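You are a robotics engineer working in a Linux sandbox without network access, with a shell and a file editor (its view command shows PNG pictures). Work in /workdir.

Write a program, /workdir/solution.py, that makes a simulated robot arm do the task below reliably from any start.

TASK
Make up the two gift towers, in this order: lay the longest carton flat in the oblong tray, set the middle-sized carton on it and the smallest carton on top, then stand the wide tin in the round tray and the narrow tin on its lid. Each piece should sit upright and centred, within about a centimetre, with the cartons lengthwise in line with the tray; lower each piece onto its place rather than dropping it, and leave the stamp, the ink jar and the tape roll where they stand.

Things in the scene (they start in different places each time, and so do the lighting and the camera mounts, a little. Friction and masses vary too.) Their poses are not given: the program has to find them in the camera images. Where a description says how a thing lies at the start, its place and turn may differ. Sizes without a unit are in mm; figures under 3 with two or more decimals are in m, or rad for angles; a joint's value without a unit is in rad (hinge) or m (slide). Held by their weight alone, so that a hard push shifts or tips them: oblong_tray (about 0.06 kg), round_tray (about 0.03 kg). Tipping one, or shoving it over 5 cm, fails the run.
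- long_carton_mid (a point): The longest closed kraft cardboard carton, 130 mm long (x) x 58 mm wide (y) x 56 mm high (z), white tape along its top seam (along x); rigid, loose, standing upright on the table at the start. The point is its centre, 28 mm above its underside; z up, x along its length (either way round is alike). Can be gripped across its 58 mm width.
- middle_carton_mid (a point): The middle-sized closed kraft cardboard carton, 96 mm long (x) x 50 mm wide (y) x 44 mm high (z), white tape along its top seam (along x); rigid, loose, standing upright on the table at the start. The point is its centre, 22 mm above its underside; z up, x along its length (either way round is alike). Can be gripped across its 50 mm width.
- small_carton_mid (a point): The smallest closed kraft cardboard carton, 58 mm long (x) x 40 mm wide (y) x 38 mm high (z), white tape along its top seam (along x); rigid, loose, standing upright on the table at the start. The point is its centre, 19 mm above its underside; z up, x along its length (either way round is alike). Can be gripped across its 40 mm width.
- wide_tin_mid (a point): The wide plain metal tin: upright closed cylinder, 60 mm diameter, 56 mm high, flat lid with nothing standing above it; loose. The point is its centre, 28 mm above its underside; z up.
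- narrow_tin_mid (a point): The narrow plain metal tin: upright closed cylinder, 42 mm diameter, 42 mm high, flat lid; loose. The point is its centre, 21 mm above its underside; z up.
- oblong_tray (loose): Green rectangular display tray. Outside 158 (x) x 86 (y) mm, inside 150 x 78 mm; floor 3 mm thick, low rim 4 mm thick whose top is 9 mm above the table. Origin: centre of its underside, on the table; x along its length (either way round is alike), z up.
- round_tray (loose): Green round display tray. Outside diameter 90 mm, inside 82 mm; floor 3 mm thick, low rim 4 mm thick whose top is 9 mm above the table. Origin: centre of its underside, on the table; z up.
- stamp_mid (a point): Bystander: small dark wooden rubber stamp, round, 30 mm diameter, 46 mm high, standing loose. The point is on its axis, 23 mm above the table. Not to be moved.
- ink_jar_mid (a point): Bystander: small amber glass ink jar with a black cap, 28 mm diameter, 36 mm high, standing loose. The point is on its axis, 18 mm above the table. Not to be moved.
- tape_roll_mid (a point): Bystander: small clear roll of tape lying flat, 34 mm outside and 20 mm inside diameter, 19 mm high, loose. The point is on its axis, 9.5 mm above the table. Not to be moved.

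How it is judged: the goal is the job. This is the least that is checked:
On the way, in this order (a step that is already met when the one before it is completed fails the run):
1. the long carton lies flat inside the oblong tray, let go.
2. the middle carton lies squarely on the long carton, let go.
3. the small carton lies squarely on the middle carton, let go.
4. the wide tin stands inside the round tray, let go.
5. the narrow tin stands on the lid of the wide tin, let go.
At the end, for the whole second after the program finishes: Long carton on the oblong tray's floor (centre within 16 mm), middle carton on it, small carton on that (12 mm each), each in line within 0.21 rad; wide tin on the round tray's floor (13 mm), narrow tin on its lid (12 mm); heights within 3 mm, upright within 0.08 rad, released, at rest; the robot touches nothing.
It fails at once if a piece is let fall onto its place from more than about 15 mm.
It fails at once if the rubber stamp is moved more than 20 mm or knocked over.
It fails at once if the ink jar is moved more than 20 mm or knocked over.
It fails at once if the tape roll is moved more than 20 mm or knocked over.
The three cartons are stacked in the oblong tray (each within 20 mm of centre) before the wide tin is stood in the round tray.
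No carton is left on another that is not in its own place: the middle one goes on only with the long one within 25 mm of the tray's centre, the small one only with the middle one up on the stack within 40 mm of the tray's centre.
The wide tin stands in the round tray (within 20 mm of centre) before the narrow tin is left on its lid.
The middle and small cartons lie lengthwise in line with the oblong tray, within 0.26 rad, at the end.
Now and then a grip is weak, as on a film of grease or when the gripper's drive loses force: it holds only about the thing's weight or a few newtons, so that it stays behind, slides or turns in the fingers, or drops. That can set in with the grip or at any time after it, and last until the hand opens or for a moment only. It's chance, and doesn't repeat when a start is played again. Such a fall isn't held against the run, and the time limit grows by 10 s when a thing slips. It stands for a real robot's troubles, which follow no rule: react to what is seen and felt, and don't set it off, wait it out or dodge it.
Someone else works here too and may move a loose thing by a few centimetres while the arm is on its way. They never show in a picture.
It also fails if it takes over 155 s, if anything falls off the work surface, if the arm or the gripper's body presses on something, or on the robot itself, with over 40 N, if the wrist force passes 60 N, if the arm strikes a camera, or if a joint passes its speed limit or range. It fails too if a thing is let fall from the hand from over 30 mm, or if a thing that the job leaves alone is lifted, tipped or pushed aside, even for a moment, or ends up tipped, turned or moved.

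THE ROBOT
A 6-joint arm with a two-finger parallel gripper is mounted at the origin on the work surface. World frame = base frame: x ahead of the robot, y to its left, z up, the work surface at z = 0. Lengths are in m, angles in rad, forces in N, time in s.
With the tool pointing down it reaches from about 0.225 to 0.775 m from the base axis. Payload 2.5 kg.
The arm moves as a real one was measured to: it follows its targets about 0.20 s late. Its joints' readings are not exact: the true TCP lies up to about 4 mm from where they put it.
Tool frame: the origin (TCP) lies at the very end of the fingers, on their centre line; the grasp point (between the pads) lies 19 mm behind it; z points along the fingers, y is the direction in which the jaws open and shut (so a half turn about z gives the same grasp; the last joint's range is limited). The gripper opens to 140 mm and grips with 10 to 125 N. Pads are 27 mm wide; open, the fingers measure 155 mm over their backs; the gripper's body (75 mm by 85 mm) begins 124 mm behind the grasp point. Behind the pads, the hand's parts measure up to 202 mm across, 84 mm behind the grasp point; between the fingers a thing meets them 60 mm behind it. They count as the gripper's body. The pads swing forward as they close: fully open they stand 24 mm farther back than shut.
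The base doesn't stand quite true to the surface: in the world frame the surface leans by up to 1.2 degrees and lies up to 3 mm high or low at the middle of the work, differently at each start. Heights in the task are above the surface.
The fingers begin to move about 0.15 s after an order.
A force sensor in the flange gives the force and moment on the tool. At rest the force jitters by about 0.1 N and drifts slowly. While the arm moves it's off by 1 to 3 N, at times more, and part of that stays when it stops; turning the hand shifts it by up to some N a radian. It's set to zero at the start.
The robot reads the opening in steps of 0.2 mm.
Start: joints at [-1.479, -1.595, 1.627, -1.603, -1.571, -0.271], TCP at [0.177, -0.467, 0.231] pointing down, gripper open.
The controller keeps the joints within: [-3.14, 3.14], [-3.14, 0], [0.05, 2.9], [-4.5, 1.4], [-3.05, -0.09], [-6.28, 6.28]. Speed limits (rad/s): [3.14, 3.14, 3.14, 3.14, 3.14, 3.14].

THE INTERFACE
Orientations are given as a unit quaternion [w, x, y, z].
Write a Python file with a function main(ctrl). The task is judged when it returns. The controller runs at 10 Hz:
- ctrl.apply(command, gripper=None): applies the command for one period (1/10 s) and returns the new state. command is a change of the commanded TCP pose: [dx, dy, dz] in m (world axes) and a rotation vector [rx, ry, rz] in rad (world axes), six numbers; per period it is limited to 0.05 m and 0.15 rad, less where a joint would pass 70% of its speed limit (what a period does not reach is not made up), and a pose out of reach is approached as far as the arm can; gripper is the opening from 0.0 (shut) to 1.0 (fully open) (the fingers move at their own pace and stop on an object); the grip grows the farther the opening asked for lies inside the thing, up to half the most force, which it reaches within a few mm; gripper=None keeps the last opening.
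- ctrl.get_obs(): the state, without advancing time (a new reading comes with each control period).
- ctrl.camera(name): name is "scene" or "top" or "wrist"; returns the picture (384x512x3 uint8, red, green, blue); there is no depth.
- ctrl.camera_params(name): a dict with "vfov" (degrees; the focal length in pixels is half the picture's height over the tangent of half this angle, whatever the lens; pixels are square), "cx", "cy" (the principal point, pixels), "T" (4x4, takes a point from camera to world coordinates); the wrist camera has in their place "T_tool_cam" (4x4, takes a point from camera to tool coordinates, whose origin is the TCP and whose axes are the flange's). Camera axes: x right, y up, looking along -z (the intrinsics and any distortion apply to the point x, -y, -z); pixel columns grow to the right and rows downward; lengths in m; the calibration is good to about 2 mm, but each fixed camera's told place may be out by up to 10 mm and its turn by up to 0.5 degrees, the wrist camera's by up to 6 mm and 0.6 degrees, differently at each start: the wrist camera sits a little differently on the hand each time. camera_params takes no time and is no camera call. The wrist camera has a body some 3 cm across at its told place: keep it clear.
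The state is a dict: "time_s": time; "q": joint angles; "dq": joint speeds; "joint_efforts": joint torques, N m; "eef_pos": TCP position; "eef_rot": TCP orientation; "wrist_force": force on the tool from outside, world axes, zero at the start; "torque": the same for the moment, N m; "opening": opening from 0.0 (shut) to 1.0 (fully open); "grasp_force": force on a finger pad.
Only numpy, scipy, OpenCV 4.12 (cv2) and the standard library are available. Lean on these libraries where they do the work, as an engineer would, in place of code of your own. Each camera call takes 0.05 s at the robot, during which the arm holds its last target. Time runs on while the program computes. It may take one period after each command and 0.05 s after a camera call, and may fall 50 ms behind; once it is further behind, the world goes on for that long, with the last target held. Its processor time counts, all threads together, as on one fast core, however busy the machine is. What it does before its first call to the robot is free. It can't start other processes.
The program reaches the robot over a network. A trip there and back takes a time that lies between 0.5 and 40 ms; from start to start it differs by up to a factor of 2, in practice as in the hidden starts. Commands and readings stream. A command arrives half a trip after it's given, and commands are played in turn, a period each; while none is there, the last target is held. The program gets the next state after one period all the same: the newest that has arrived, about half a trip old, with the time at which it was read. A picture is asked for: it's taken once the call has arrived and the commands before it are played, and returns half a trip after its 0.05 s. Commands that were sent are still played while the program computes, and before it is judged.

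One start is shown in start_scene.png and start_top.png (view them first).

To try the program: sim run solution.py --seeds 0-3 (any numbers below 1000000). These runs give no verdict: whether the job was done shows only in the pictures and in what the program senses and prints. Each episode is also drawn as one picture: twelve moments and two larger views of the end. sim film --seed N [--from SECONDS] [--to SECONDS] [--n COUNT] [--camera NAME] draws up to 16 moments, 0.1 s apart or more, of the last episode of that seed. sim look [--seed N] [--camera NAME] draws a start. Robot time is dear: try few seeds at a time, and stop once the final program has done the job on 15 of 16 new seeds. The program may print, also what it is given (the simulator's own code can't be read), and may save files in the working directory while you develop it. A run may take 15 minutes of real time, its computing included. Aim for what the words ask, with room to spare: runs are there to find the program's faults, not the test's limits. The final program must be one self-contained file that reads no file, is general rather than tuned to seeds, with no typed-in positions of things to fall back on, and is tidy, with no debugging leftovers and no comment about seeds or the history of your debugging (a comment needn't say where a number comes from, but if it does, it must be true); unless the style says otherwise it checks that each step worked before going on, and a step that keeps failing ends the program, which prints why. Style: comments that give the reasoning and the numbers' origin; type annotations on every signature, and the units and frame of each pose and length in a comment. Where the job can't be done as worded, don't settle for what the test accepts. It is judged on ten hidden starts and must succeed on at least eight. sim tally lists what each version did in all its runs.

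View /workdir/start_scene.png

View /workdir/start_top.png

```bash
cd /workdir; ls -la; sim --help; sim run --help; sim look --help; sim film --help; nproc; python3 -V
```

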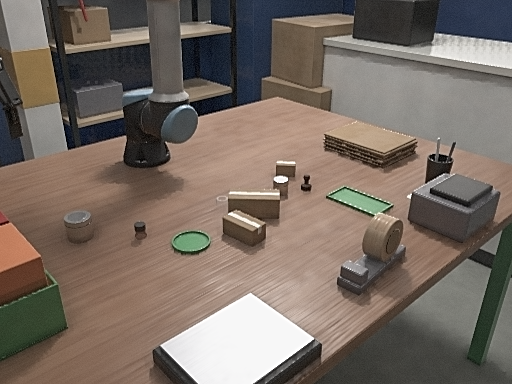

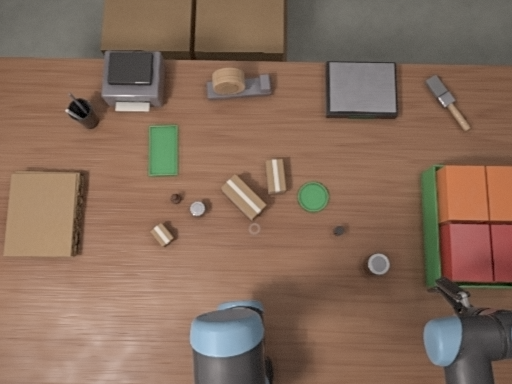

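```text
total 552
drwxr-xr-x  3 agent agent   4096 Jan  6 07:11 .
drwxr-xr-x 23 root  root    4096 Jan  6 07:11 ..
drwxr-xr-x  2 agent agent   4096 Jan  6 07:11 pics
-rw-r--r--  1 agent agent 307383 Jan  1  1970 start_scene.png
-rw-r--r--  1 agent agent 238970 Jan  1  1970 start_top.png
usage: sim [-h] {run,look,film,tally} ...

positional arguments:
  {run,look,film,tally}

options:
  -h, --help            show this help message and exit
usage: sim run [-h] [--seeds SEEDS] [--film] program

positional arguments:
  program

options:
  -h, --help     show this help message and exit
  --seeds SEEDS
  --film
usage: sim look [-h] [--seed SEED] [--camera CAMERA]

options:
  -h, --help       show this help message and exit
  --seed SEED
  --camera CAMERA
usage: sim film [-h] [--seed SEED] [--from START] [--to STOP] [--n N]
                [--camera CAMERA]

options:
  -h, --help       show this help message and exit
  --seed SEED
  --from START
  --to STOP
  --n N
  --camera CAMERA
4
Python 3.13.15
```

```bash
cd /workdir; mkdir -p dev; cat > dev/probe.py <<'E'
import numpy as np, cv2, time, pickle
def main(ctrl):
    np.set_printoptions(precision=4,suppress=True)
    o=ctrl.get_obs(); print(o)
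    tag=str(int(time.time()*1000))
    d={}
    for n in ("scene","top","wrist"):
        p=ctrl.camera_params(n); print(n,p)
        im=ctrl.camera(n); d[n]=(im,p)
        cv2.imwrite(f"dev/p_{tag}_{n}.png",im[...,::-1])
    pickle.dump(d,open(f"dev/p_{tag}.pkl","wb"))
E
time sim run dev/probe.py --seeds 0; ls dev pics; for s in 1 2 3 4 5 6; do sim look --seed $s --camera top; done
```

```text
seed 0: ran (1.55 s)
  peaks (forces smoothed over 0.04 s; joint_speed as a share of its limit): {'wrist_N': 0.03, 'joint_speed': 0.0}
  printed:
    {'time_s': 0.0, 'q': array([-1.4793, -1.5945,  1.6272, -1.6035, -1.5708, -0.2714]), 'dq': array([ 0.0001, -0.0002, -0.0006, -0.0002, -0.0006, -0.0002]), 'joint_efforts': array([ -0.1855, -22.2931, -23.724 ,  -2.6515,  -0.0085,   0.0016]), 'eef_pos': array([ 0.1774, -0.4674,  0.2312]), 'eef_rot': array([-0.    ,  0.8231, -0.5679, -0.    ]), 'wrist_force': array([0., 0., 0.]), 'torque': array([-0.    , -0.0007,  0.0004]), 'grasp_force': 0.0, 'opening': 1.0006857142857142}
    scene {'vfov': 43.74575504423821, 'cx': 250.38312143578605, 'cy': 191.23760812261088, 'T': array([[ 0.676 , -0.348 ,  0.6495,  1.2807],
           [ 0.7368,  0.3059, -0.6029, -0.7294],
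           [ 0.0111,  0.8862,  0.4632,  0.6147],
           [ 0.    ,  0.    ,  0.    ,  1.    ]])}
    top {'vfov': 45.22334444584754, 'cx': 254.92982725478194, 'cy': 199.59109909106795, 'T': array([[-0.0101,  0.982 , -0.1885,  0.257 ],
           [-0.9999, -0.0119, -0.0081, -0.026 ],
           [-0.0102,  0.1884,  0.982 ,  1.3593],
           [ 0.    ,  0.    ,  0.    ,  1.    ]])}
    wrist {'vfov': 62.49628055402075, 'cx': 251.88290893079076, 'cy': 192.81378004180925, 'T_tool_cam': array([[ 0.0004,  0.9725,  0.233 ,  0.0778],
           [ 1.    , -0.0005,  0.0002, -0.0206],
           [ 0.0003,  0.233 , -0.9725, -0.2235],
           [ 0.    ,  0.    ,  0.    ,  1.    ]])}
1 run
dev:
p_1799219508202.pkl
p_1799219508202_scene.png
p_1799219508202_top.png
p_1799219508202_wrist.png
probe.py

pics:
picture: /workdir/pics/look_1.png
picture: /workdir/pics/look_2.png
picture: /workdir/pics/look_3.png
picture: /workdir/pics/look_4.png
picture: /workdir/pics/look_5.png
picture: /workdir/pics/look_6.png

real	0m2.861s
user	0m0.031s
sys	0m0.000s
```

```bash
cd /workdir; python3 -c "
import cv2,numpy as np,glob
ims=[cv2.imread(f'pics/look_{i}.png') for i in range(1,7)]
print(ims[0].shape)
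cv2.imwrite('dev/m.png',np.vstack([np.hstack(ims[:3]),np.hstack(ims[3:])]))
im=cv2.imread(glob.glob('dev/p_*top.png')[0])
cv2.imwrite('dev/z.png',cv2.resize(im[100:300,120:420],None,fx=4,fy=4,interpolation=cv2.INTER_CUBIC))
"; cp dev/p_*wrist.png dev/w.png
```

View /workdir/dev/m.png

View /workdir/dev/z.png

View /workdir/dev/w.png

```text
(384, 512, 3)
```

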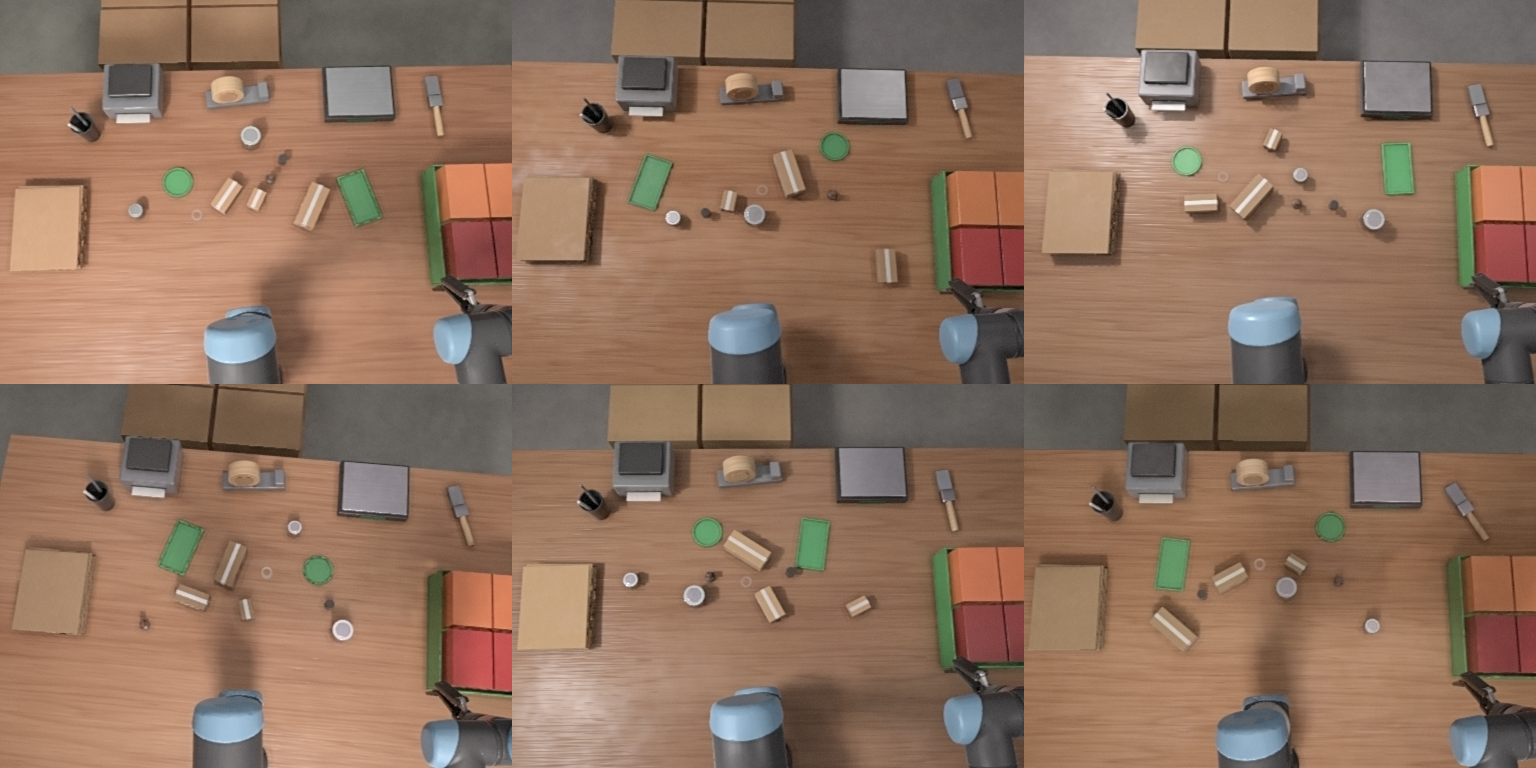

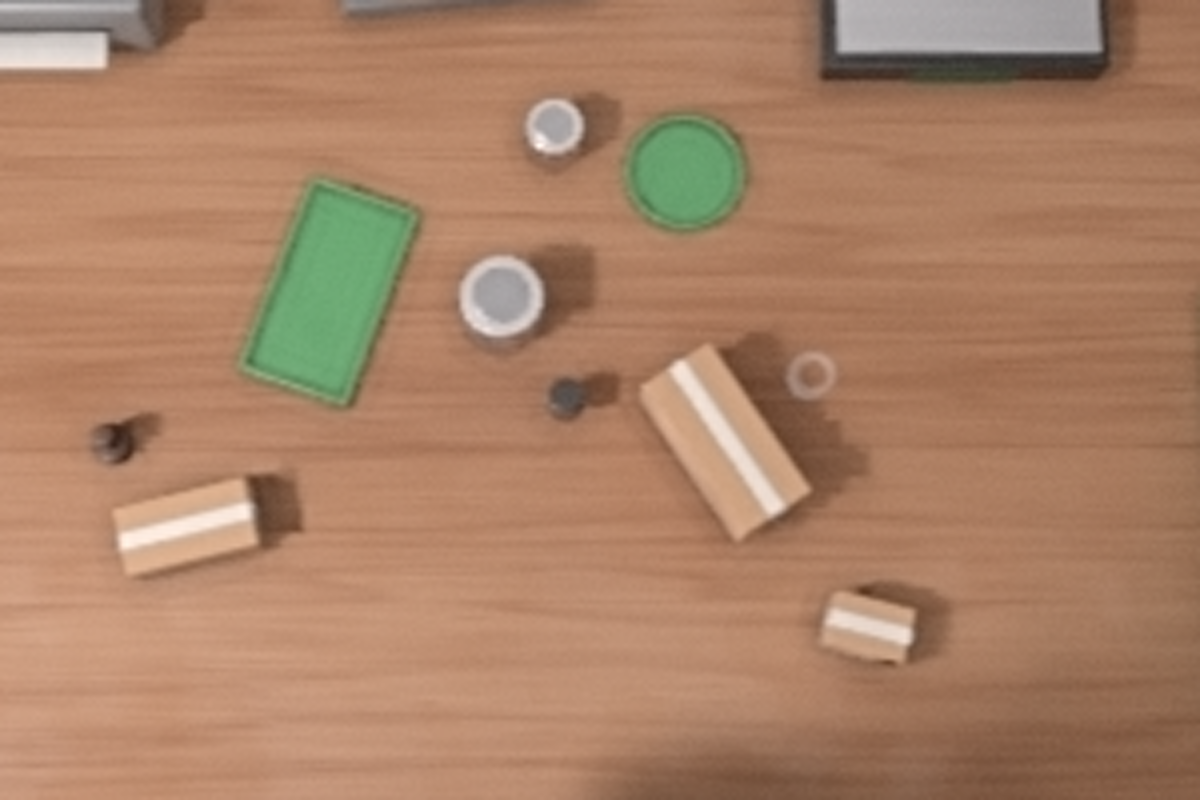

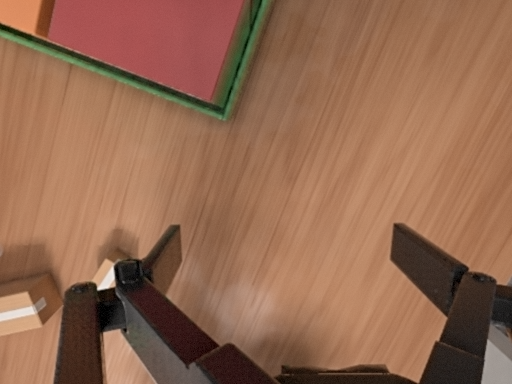

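```bash
cd /workdir; rm dev/p_*; cat > dev/probe.py <<'E'
import numpy as np, cv2, time, pickle
from scipy.spatial.transform import Rotation as Ro
def main(ctrl):
    np.set_printoptions(precision=4,suppress=True)
    o=ctrl.get_obs()
    R=lambda o: Ro.from_quat(np.roll(o['eef_rot'],-1))
    S=dict(p=o['eef_pos'].copy(),R=R(o)); log=[]; views=[]
    def down(y): return Ro.from_euler('z',y)*Ro.from_euler('x',np.pi)
    def ap(c,g=None):
        o=ctrl.apply(c,g); log.append((S['p'].copy(),o)); return o
    def go(p,y,g=None):
        p0,R0=S['p'].copy(),S['R']; d=np.array(p)-p0; r=(down(y)*R0.inv()).as_rotvec()
        n=int(max(np.linalg.norm(d)/.025,np.linalg.norm(r)/.09,4))+1
        t=np.linspace(0,1,n+1); s=t*t*(3-2*t)
        for ds in np.diff(s):
            S['p']=S['p']+d*ds; ap(np.r_[d*ds,r*ds],g)
        S['R']=down(y)
        for i in range(5): o=ap(np.zeros(6))
        print(o['time_s'],o['eef_pos']-S['p'],(R(o)*S['R'].inv()).as_rotvec(),o['wrist_force'])
    def shot(n):
        im=ctrl.camera(n); views.append((n,im,ctrl.camera_params(n),ctrl.get_obs()))
    for n in ("top","scene","wrist"): shot(n)
    for p,y in [((.42,-.25,.22),-1.2),((.42,-.2,.22),0),((.42,0,.22),0),((.42,.2,.22),0),((.5,.12,.2),1.4),((.52,0,.13),1.4),((.52,0,.13),0),((.5,-.1,.15),-1.4)]:
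        go(p,y); shot('wrist')
    go((.6,-.2,.15),.72)
    for g in (1,.6,.42,.3,0):
        for i in range(9): o=ap(np.zeros(6),g)
        shot('wrist'); shot('scene')
    pickle.dump((views,log),open(f"dev/d_{int(time.time()*1000)}.pkl","wb"))
E
sim run dev/probe.py --seeds 2; sim run dev/probe.py --seeds 5-6 | grep seed;  ls dev
```

```text
seed 2: ran (24.17 s)
  peaks (forces smoothed over 0.04 s; joint_speed as a share of its limit): {'wrist_N': 1.5, 'joint_speed': 0.46}; upsets: ['long_carton was moved 19 mm at 9.8 s']
  printed:
    2.1167 [-0.0002 -0.0002  0.    ] [-0.0001 -0.      0.    ] [-0.0322 -0.1813 -0.0942]
    4.0917 [-0. -0.  0.] [ 0.0001 -0.     -0.0009] [-0.1114  1.9933  0.3727]
    5.4667 [ 0.     -0.0004  0.    ] [ 0.     -0.0001  0.0001] [-0.4795  2.2643  0.2225]
    6.9417 [ 0.     -0.0003  0.    ] [ 0.     -0.0002  0.0001] [-0.1648  2.3602  0.0845]
    9.1167 [-0.0001  0.      0.    ] [ 0.     -0.     -0.0009] [-3.1013  3.0316  0.3327]
    10.2917 [-0.0001  0.0003  0.0002] [ 0.0001  0.     -0.0002] [-3.0971  2.6773 -0.3233]
    12.4667 [ 0. -0.  0.] [-0.     -0.0001  0.0008] [-0.2542  2.2874  0.0237]
    14.6417 [0. 0. 0.] [-0.     -0.      0.0008] [-0.0727  0.1259  0.0235]
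    17.6167 [-0.      0.      0.0001] [ 0.     -0.0001 -0.0006] [-1.9145  3.1566 -0.078 ]
seed 2 drawn, picture: /workdir/pics/film_2_2.png
1 run
seed 5: ran (24.33 s)
seed 6: ran (24.2 s)
seed 5 drawn, picture: /workdir/pics/film_4_5.png
seed 6 drawn, picture: /workdir/pics/film_4_6.png
d_1799219670891.pkl
d_1799219688205.pkl
d_1799219689492.pkl
m.png
probe.py
w.png
z.png
```

```bash
cd /workdir; cat > dev/show.py <<'E'
import pickle,glob,cv2,numpy as np
fs=sorted(glob.glob('dev/d_*.pkl'))
v,log=pickle.load(open(fs[0],'rb'))
def grid(ims,n):
    while len(ims)%n: ims.append(ims[0]*0)
    return np.vstack([np.hstack(ims[i:i+n]) for i in range(0,len(ims),n)])[...,::-1]
cv2.imwrite('dev/m.png',grid([x[1] for x in v[2:11]],3))
cv2.imwrite('dev/z.png',grid([x[1] for x in v[11:]],4))
np.set_printoptions(precision=4,suppress=True,linewidth=150)
for p,o in log[:22]: print(round(o['time_s'],2),p,o['eef_pos'],o['wrist_force'])
for p,o in log[-45:]: print(round(o['time_s'],2),round(o['opening'],3),o['grasp_force'],end=' | ')
for f in fs:
    v,_=pickle.load(open(f,'rb')); print(v[2][2])
E
python3 dev/show.py
```

View /workdir/dev/m.png

View /workdir/dev/z.png

```text
0.32 [ 0.181  -0.4643  0.231 ] [ 0.1775 -0.4674  0.2312] [-0.1375 -0.2603 -0.0877]
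0.42 [ 0.1909 -0.4554  0.2306] [ 0.1788 -0.4663  0.2311] [-0.4744 -0.5796 -0.3331]
0.52 [ 0.2061 -0.4418  0.2299] [ 0.1836 -0.462   0.2308] [-1.0905 -1.2722 -0.404 ]
0.62 [ 0.2255 -0.4243  0.229 ] [ 0.1932 -0.4536  0.2304] [-0.9831 -0.4314 -0.1564]
0.72 [ 0.2482 -0.404   0.2279] [ 0.2078 -0.4409  0.2298] [-0.5214 -0.7704  0.3298]
0.82 [ 0.2729 -0.3819  0.2268] [ 0.2265 -0.4246  0.229 ] [-0.3659 -0.5478  1.0631]
0.92 [ 0.2987 -0.3587  0.2256] [ 0.2484 -0.4055  0.228 ] [-0.438  -1.3573  0.0519]
1.02 [ 0.3245 -0.3356  0.2244] [ 0.2724 -0.3843  0.2269] [ 0.0484 -0.4926  0.643 ]
1.12 [ 0.3493 -0.3134  0.2233] [ 0.2976 -0.362   0.2258] [ 0.3084 -0.4009  0.5072]
1.22 [ 0.3719 -0.2931  0.2222] [ 0.3226 -0.3396  0.2246] [-0.6205 -0.7475  0.1005]
1.32 [ 0.3914 -0.2757  0.2213] [ 0.3467 -0.3179  0.2234] [-0.345  -1.013  -0.3833]
1.42 [ 0.4066 -0.262   0.2206] [ 0.3687 -0.2979  0.2225] [ 1.0419 -0.5443 -1.6908]
1.52 [ 0.4165 -0.2532  0.2202] [ 0.3875 -0.2805  0.2216] [ 1.2281  0.6658 -0.5194]
1.62 [ 0.42 -0.25  0.22] [ 0.4023 -0.2668  0.2209] [ 1.044   0.568  -0.5916]
1.72 [ 0.42 -0.25  0.22] [ 0.4119 -0.2577  0.2204] [ 0.603   0.3746 -0.5756]
1.82 [ 0.42 -0.25  0.22] [ 0.4168 -0.2531  0.2202] [ 0.4788  0.3626 -0.4776]
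1.92 [ 0.42 -0.25  0.22] [ 0.4188 -0.2511  0.2201] [-0.073  -0.1299  0.2669]
2.02 [ 0.42 -0.25  0.22] [ 0.4195 -0.2504  0.22  ] [-0.1711 -0.0457  0.0452]
2.12 [ 0.42 -0.25  0.22] [ 0.4198 -0.2502  0.22  ] [-0.0322 -0.1813 -0.0942]
2.29 [ 0.42   -0.2493  0.22  ] [ 0.42 -0.25  0.22] [ 0.021  -0.1263  0.0887]
2.39 [ 0.42   -0.2472  0.22  ] [ 0.42   -0.2497  0.22  ] [-0.0878 -0.3559 -0.012 ]
2.49 [ 0.42   -0.2441  0.22  ] [ 0.42   -0.2488  0.22  ] [-0.1764 -0.2544 -0.2392]
17.72 1.001 0.0 | 17.82 1.001 0.0 | 17.92 1.001 0.0 | 18.02 1.001 0.0 | 18.12 1.001 0.0 | 18.22 1.001 0.0 | 18.32 1.001 0.0 | 18.42 1.001 0.0 | 18.52 1.001 0.0 | 18.77 1.001 0.0 | 18.87 0.971 0.0 | 18.97 0.796 0.0 | 19.07 0.618 0.0 | 19.17 0.6 0.0 | 19.27 0.6 0.0 | 19.37 0.6 0.0 | 19.47 0.6 0.0 | 19.57 0.6 0.0 | 19.82 0.6 0.0 | 19.92 0.571 0.0 | 20.02 0.424 0.0 | 20.12 0.419 0.0 | 20.22 0.419 0.0 | 20.32 0.419 0.0 | 20.42 0.419 0.0 | 20.52 0.419 0.0 | 20.62 0.419 0.0 | 20.87 0.419 0.0 | 20.97 0.391 0.0 | 21.07 0.3 0.0 | 21.17 0.3 0.0 | 21.27 0.3 0.0 | 21.37 0.3 0.0 | 21.47 0.3 0.0 | 21.57 0.3 0.0 | 21.67 0.3 0.0 | 21.92 0.3 0.0 | 22.02 0.271 0.0 | 22.12 0.095 0.0 | 22.22 0.0 0.0 | 22.32 0.0 0.0 | 22.42 0.0 0.0 | 22.52 0.0 0.0 | 22.62 0.0 0.0 | 22.72 0.0 0.0 | {'vfov': 62.49628055402075, 'cx': 251.88290893079076, 'cy': 192.81378004180925, 'T_tool_cam': array([[ 0.0004,  0.9725,  0.233 ,  0.0778],
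       [ 1.    , -0.0005,  0.0002, -0.0206],
       [ 0.0003,  0.233 , -0.9725, -0.2235],
       [ 0.    ,  0.    ,  0.    ,  1.    ]])}
{'vfov': 62.49628055402075, 'cx': 251.88290893079076, 'cy': 192.81378004180925, 'T_tool_cam': array([[ 0.0004,  0.9725,  0.233 ,  0.0778],
       [ 1.    , -0.0005,  0.0002, -0.0206],
       [ 0.0003,  0.233 , -0.9725, -0.2235],
       [ 0.    ,  0.    ,  0.    ,  1.    ]])}
{'vfov': 62.49628055402075, 'cx': 251.88290893079076, 'cy': 192.81378004180925, 'T_tool_cam': array([[ 0.0004,  0.9725,  0.233 ,  0.0778],
       [ 1.    , -0.0005,  0.0002, -0.0206],
       [ 0.0003,  0.233 , -0.9725, -0.2235],
       [ 0.    ,  0.    ,  0.    ,  1.    ]])}
```

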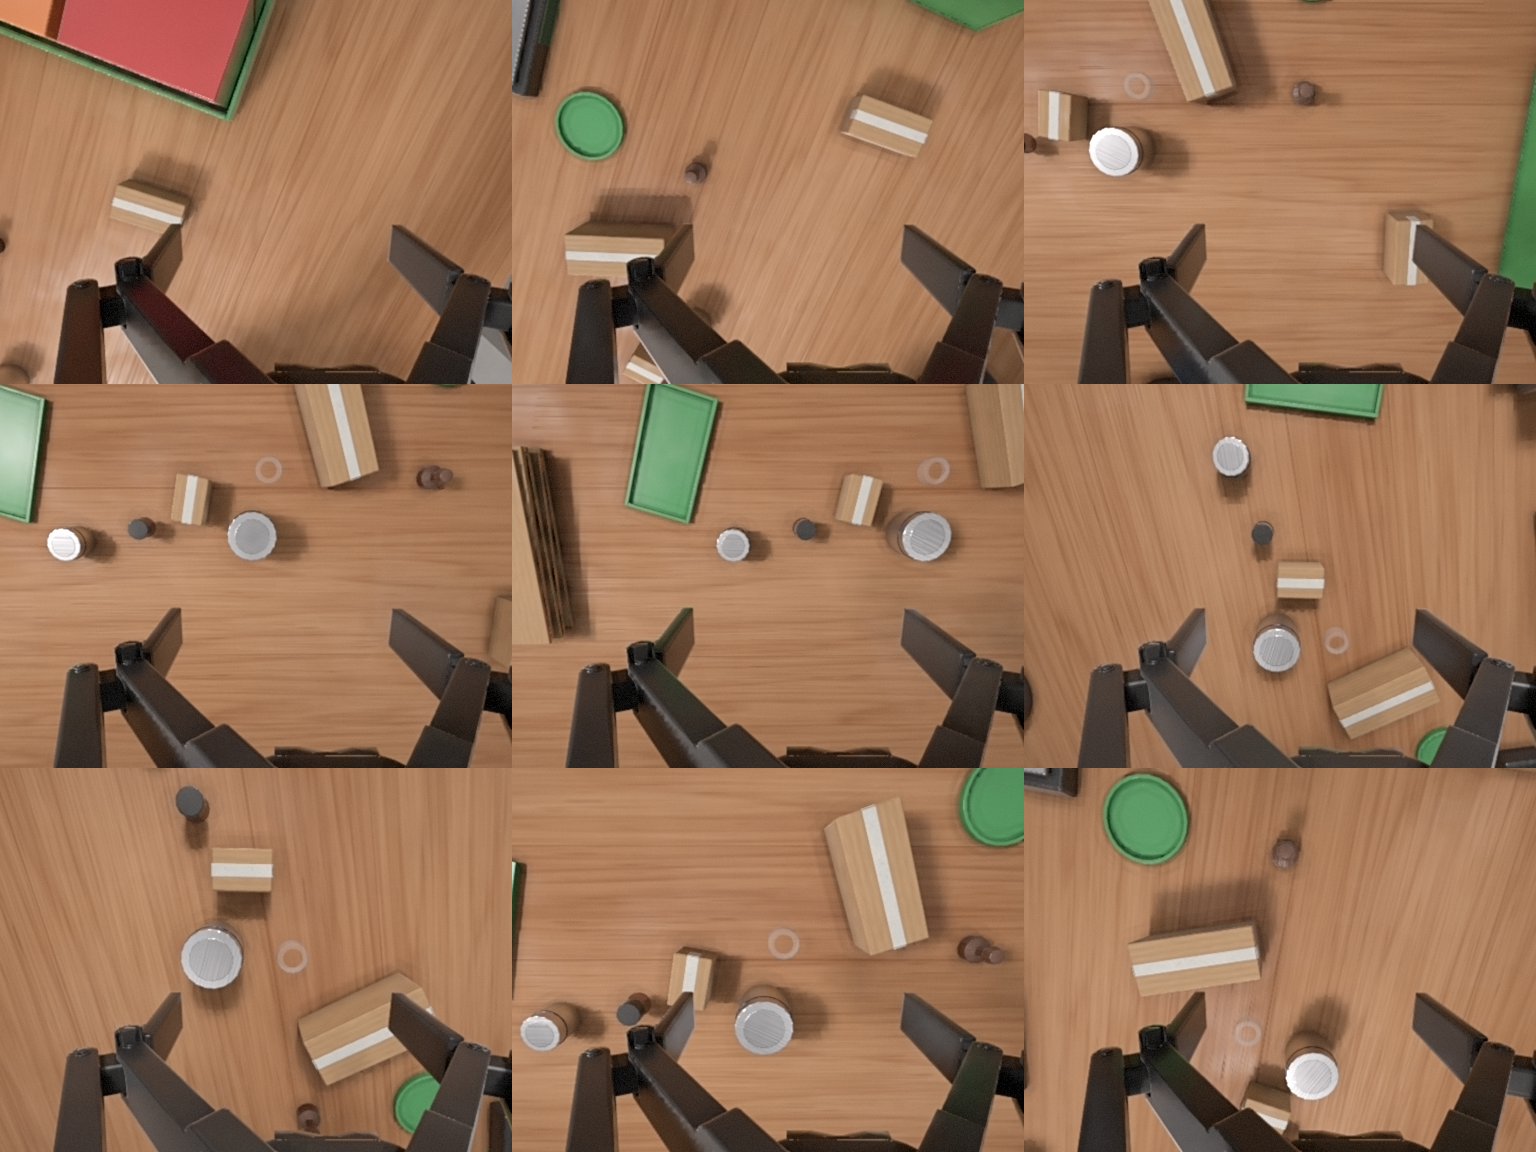

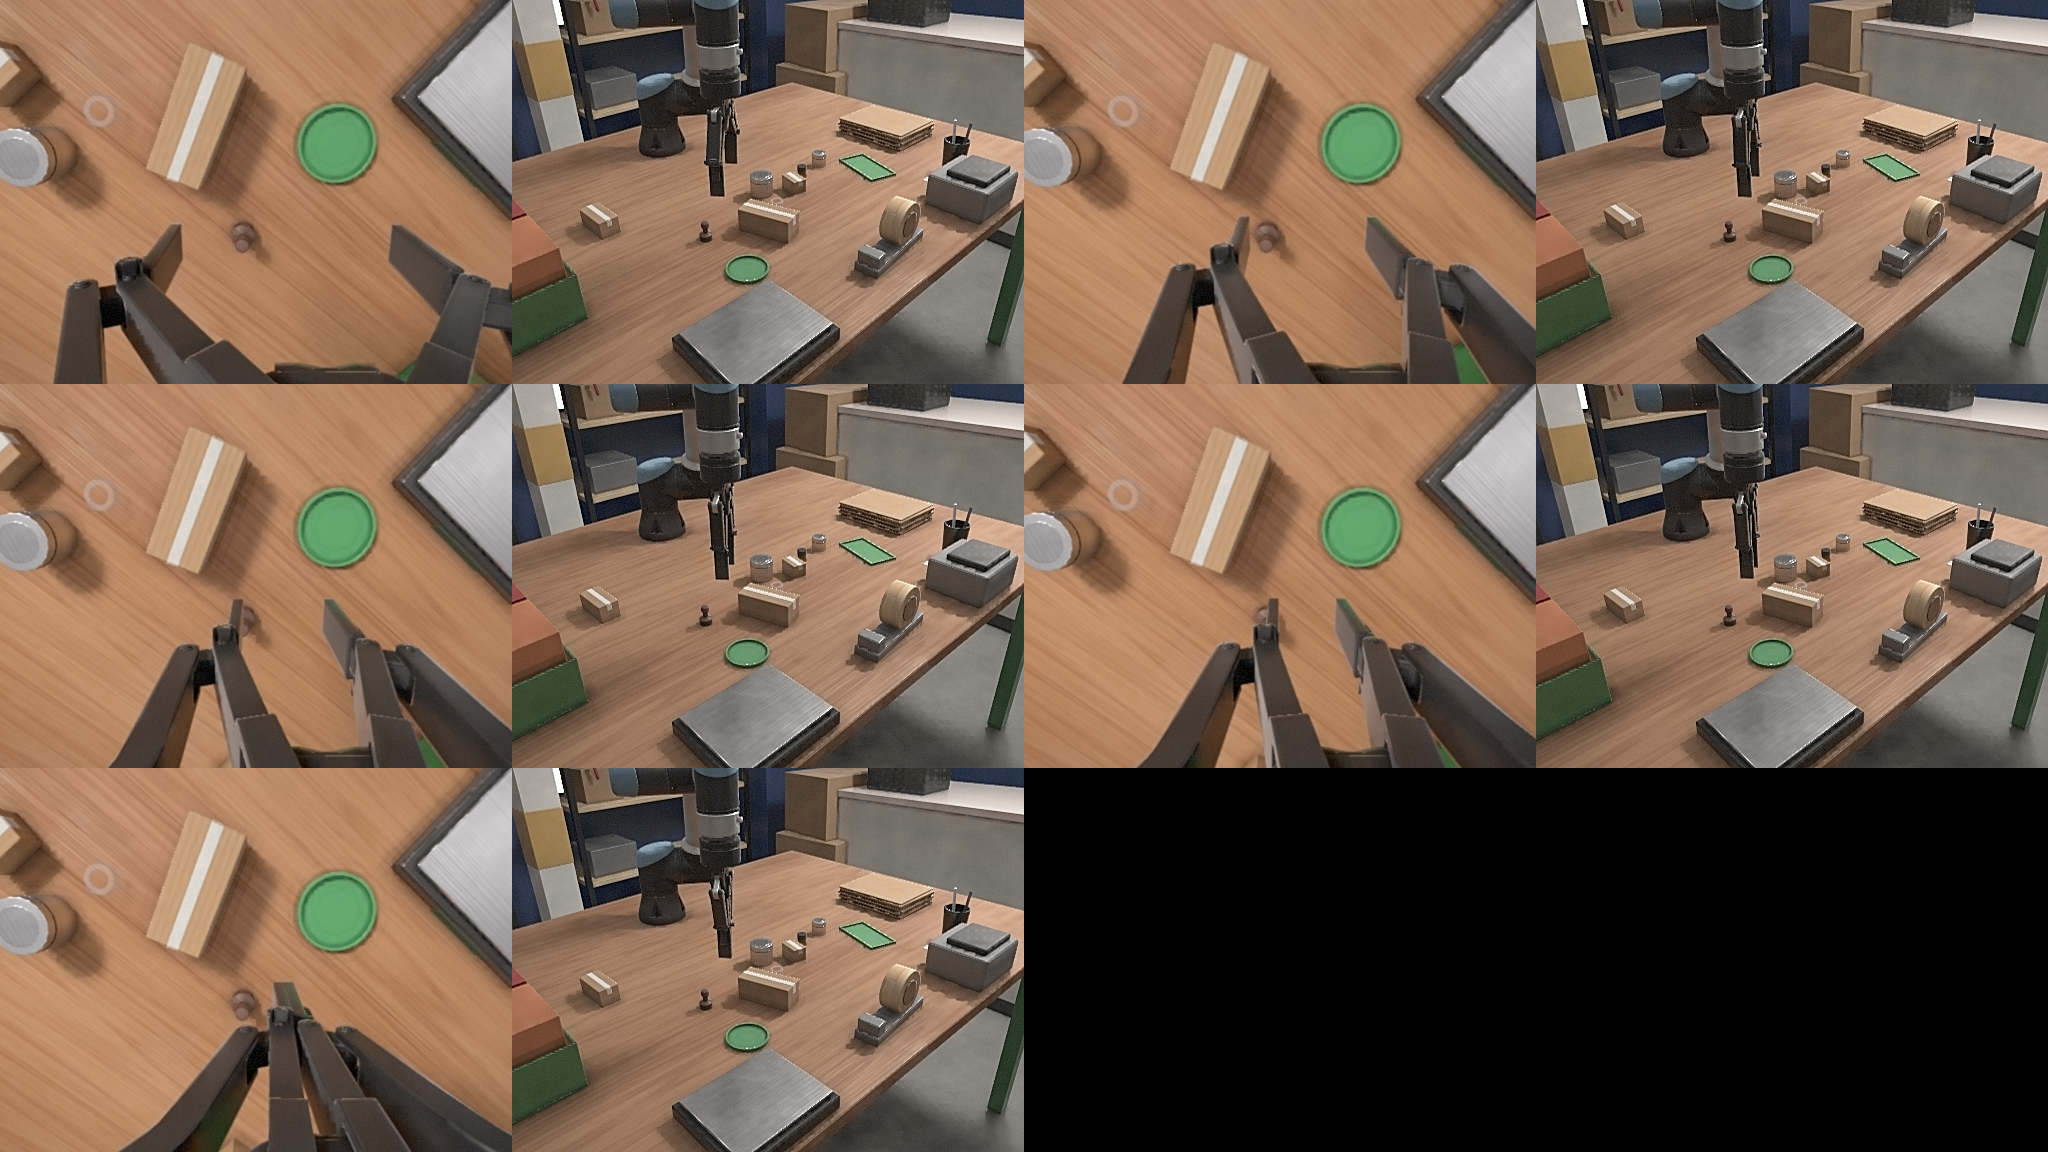

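```bash
cd /workdir; cat > dev/show2.py <<'E'
import pickle,glob,cv2,numpy as np
fs=sorted(glob.glob('dev/d_*.pkl'))
def grid(ims,n):
    while len(ims)%n: ims.append(ims[0]*0)
    return np.vstack([np.hstack(ims[i:i+n]) for i in range(0,len(ims),n)])[...,::-1]
v,log=pickle.load(open(fs[0],'rb'))
c=lambda i,x,y: cv2.resize(v[i][1][y:y+128,x:x+128],None,fx=4,fy=4,interpolation=cv2.INTER_CUBIC)
cv2.imwrite('dev/z.png',grid([c(8,150,130),c(8,180,40),c(9,0,190),c(10,60,0),c(6,100,20),c(9,310,70)],3))
ims=[]
for f in fs[1:]:
    v,log=pickle.load(open(f,'rb')); ims+=[v[i][1] for i in (4,5,6,7,8,10)]
cv2.imwrite('dev/m.png',grid(ims,4))
E
python3 dev/show2.py
```

View /workdir/dev/z.png

View /workdir/dev/m.png

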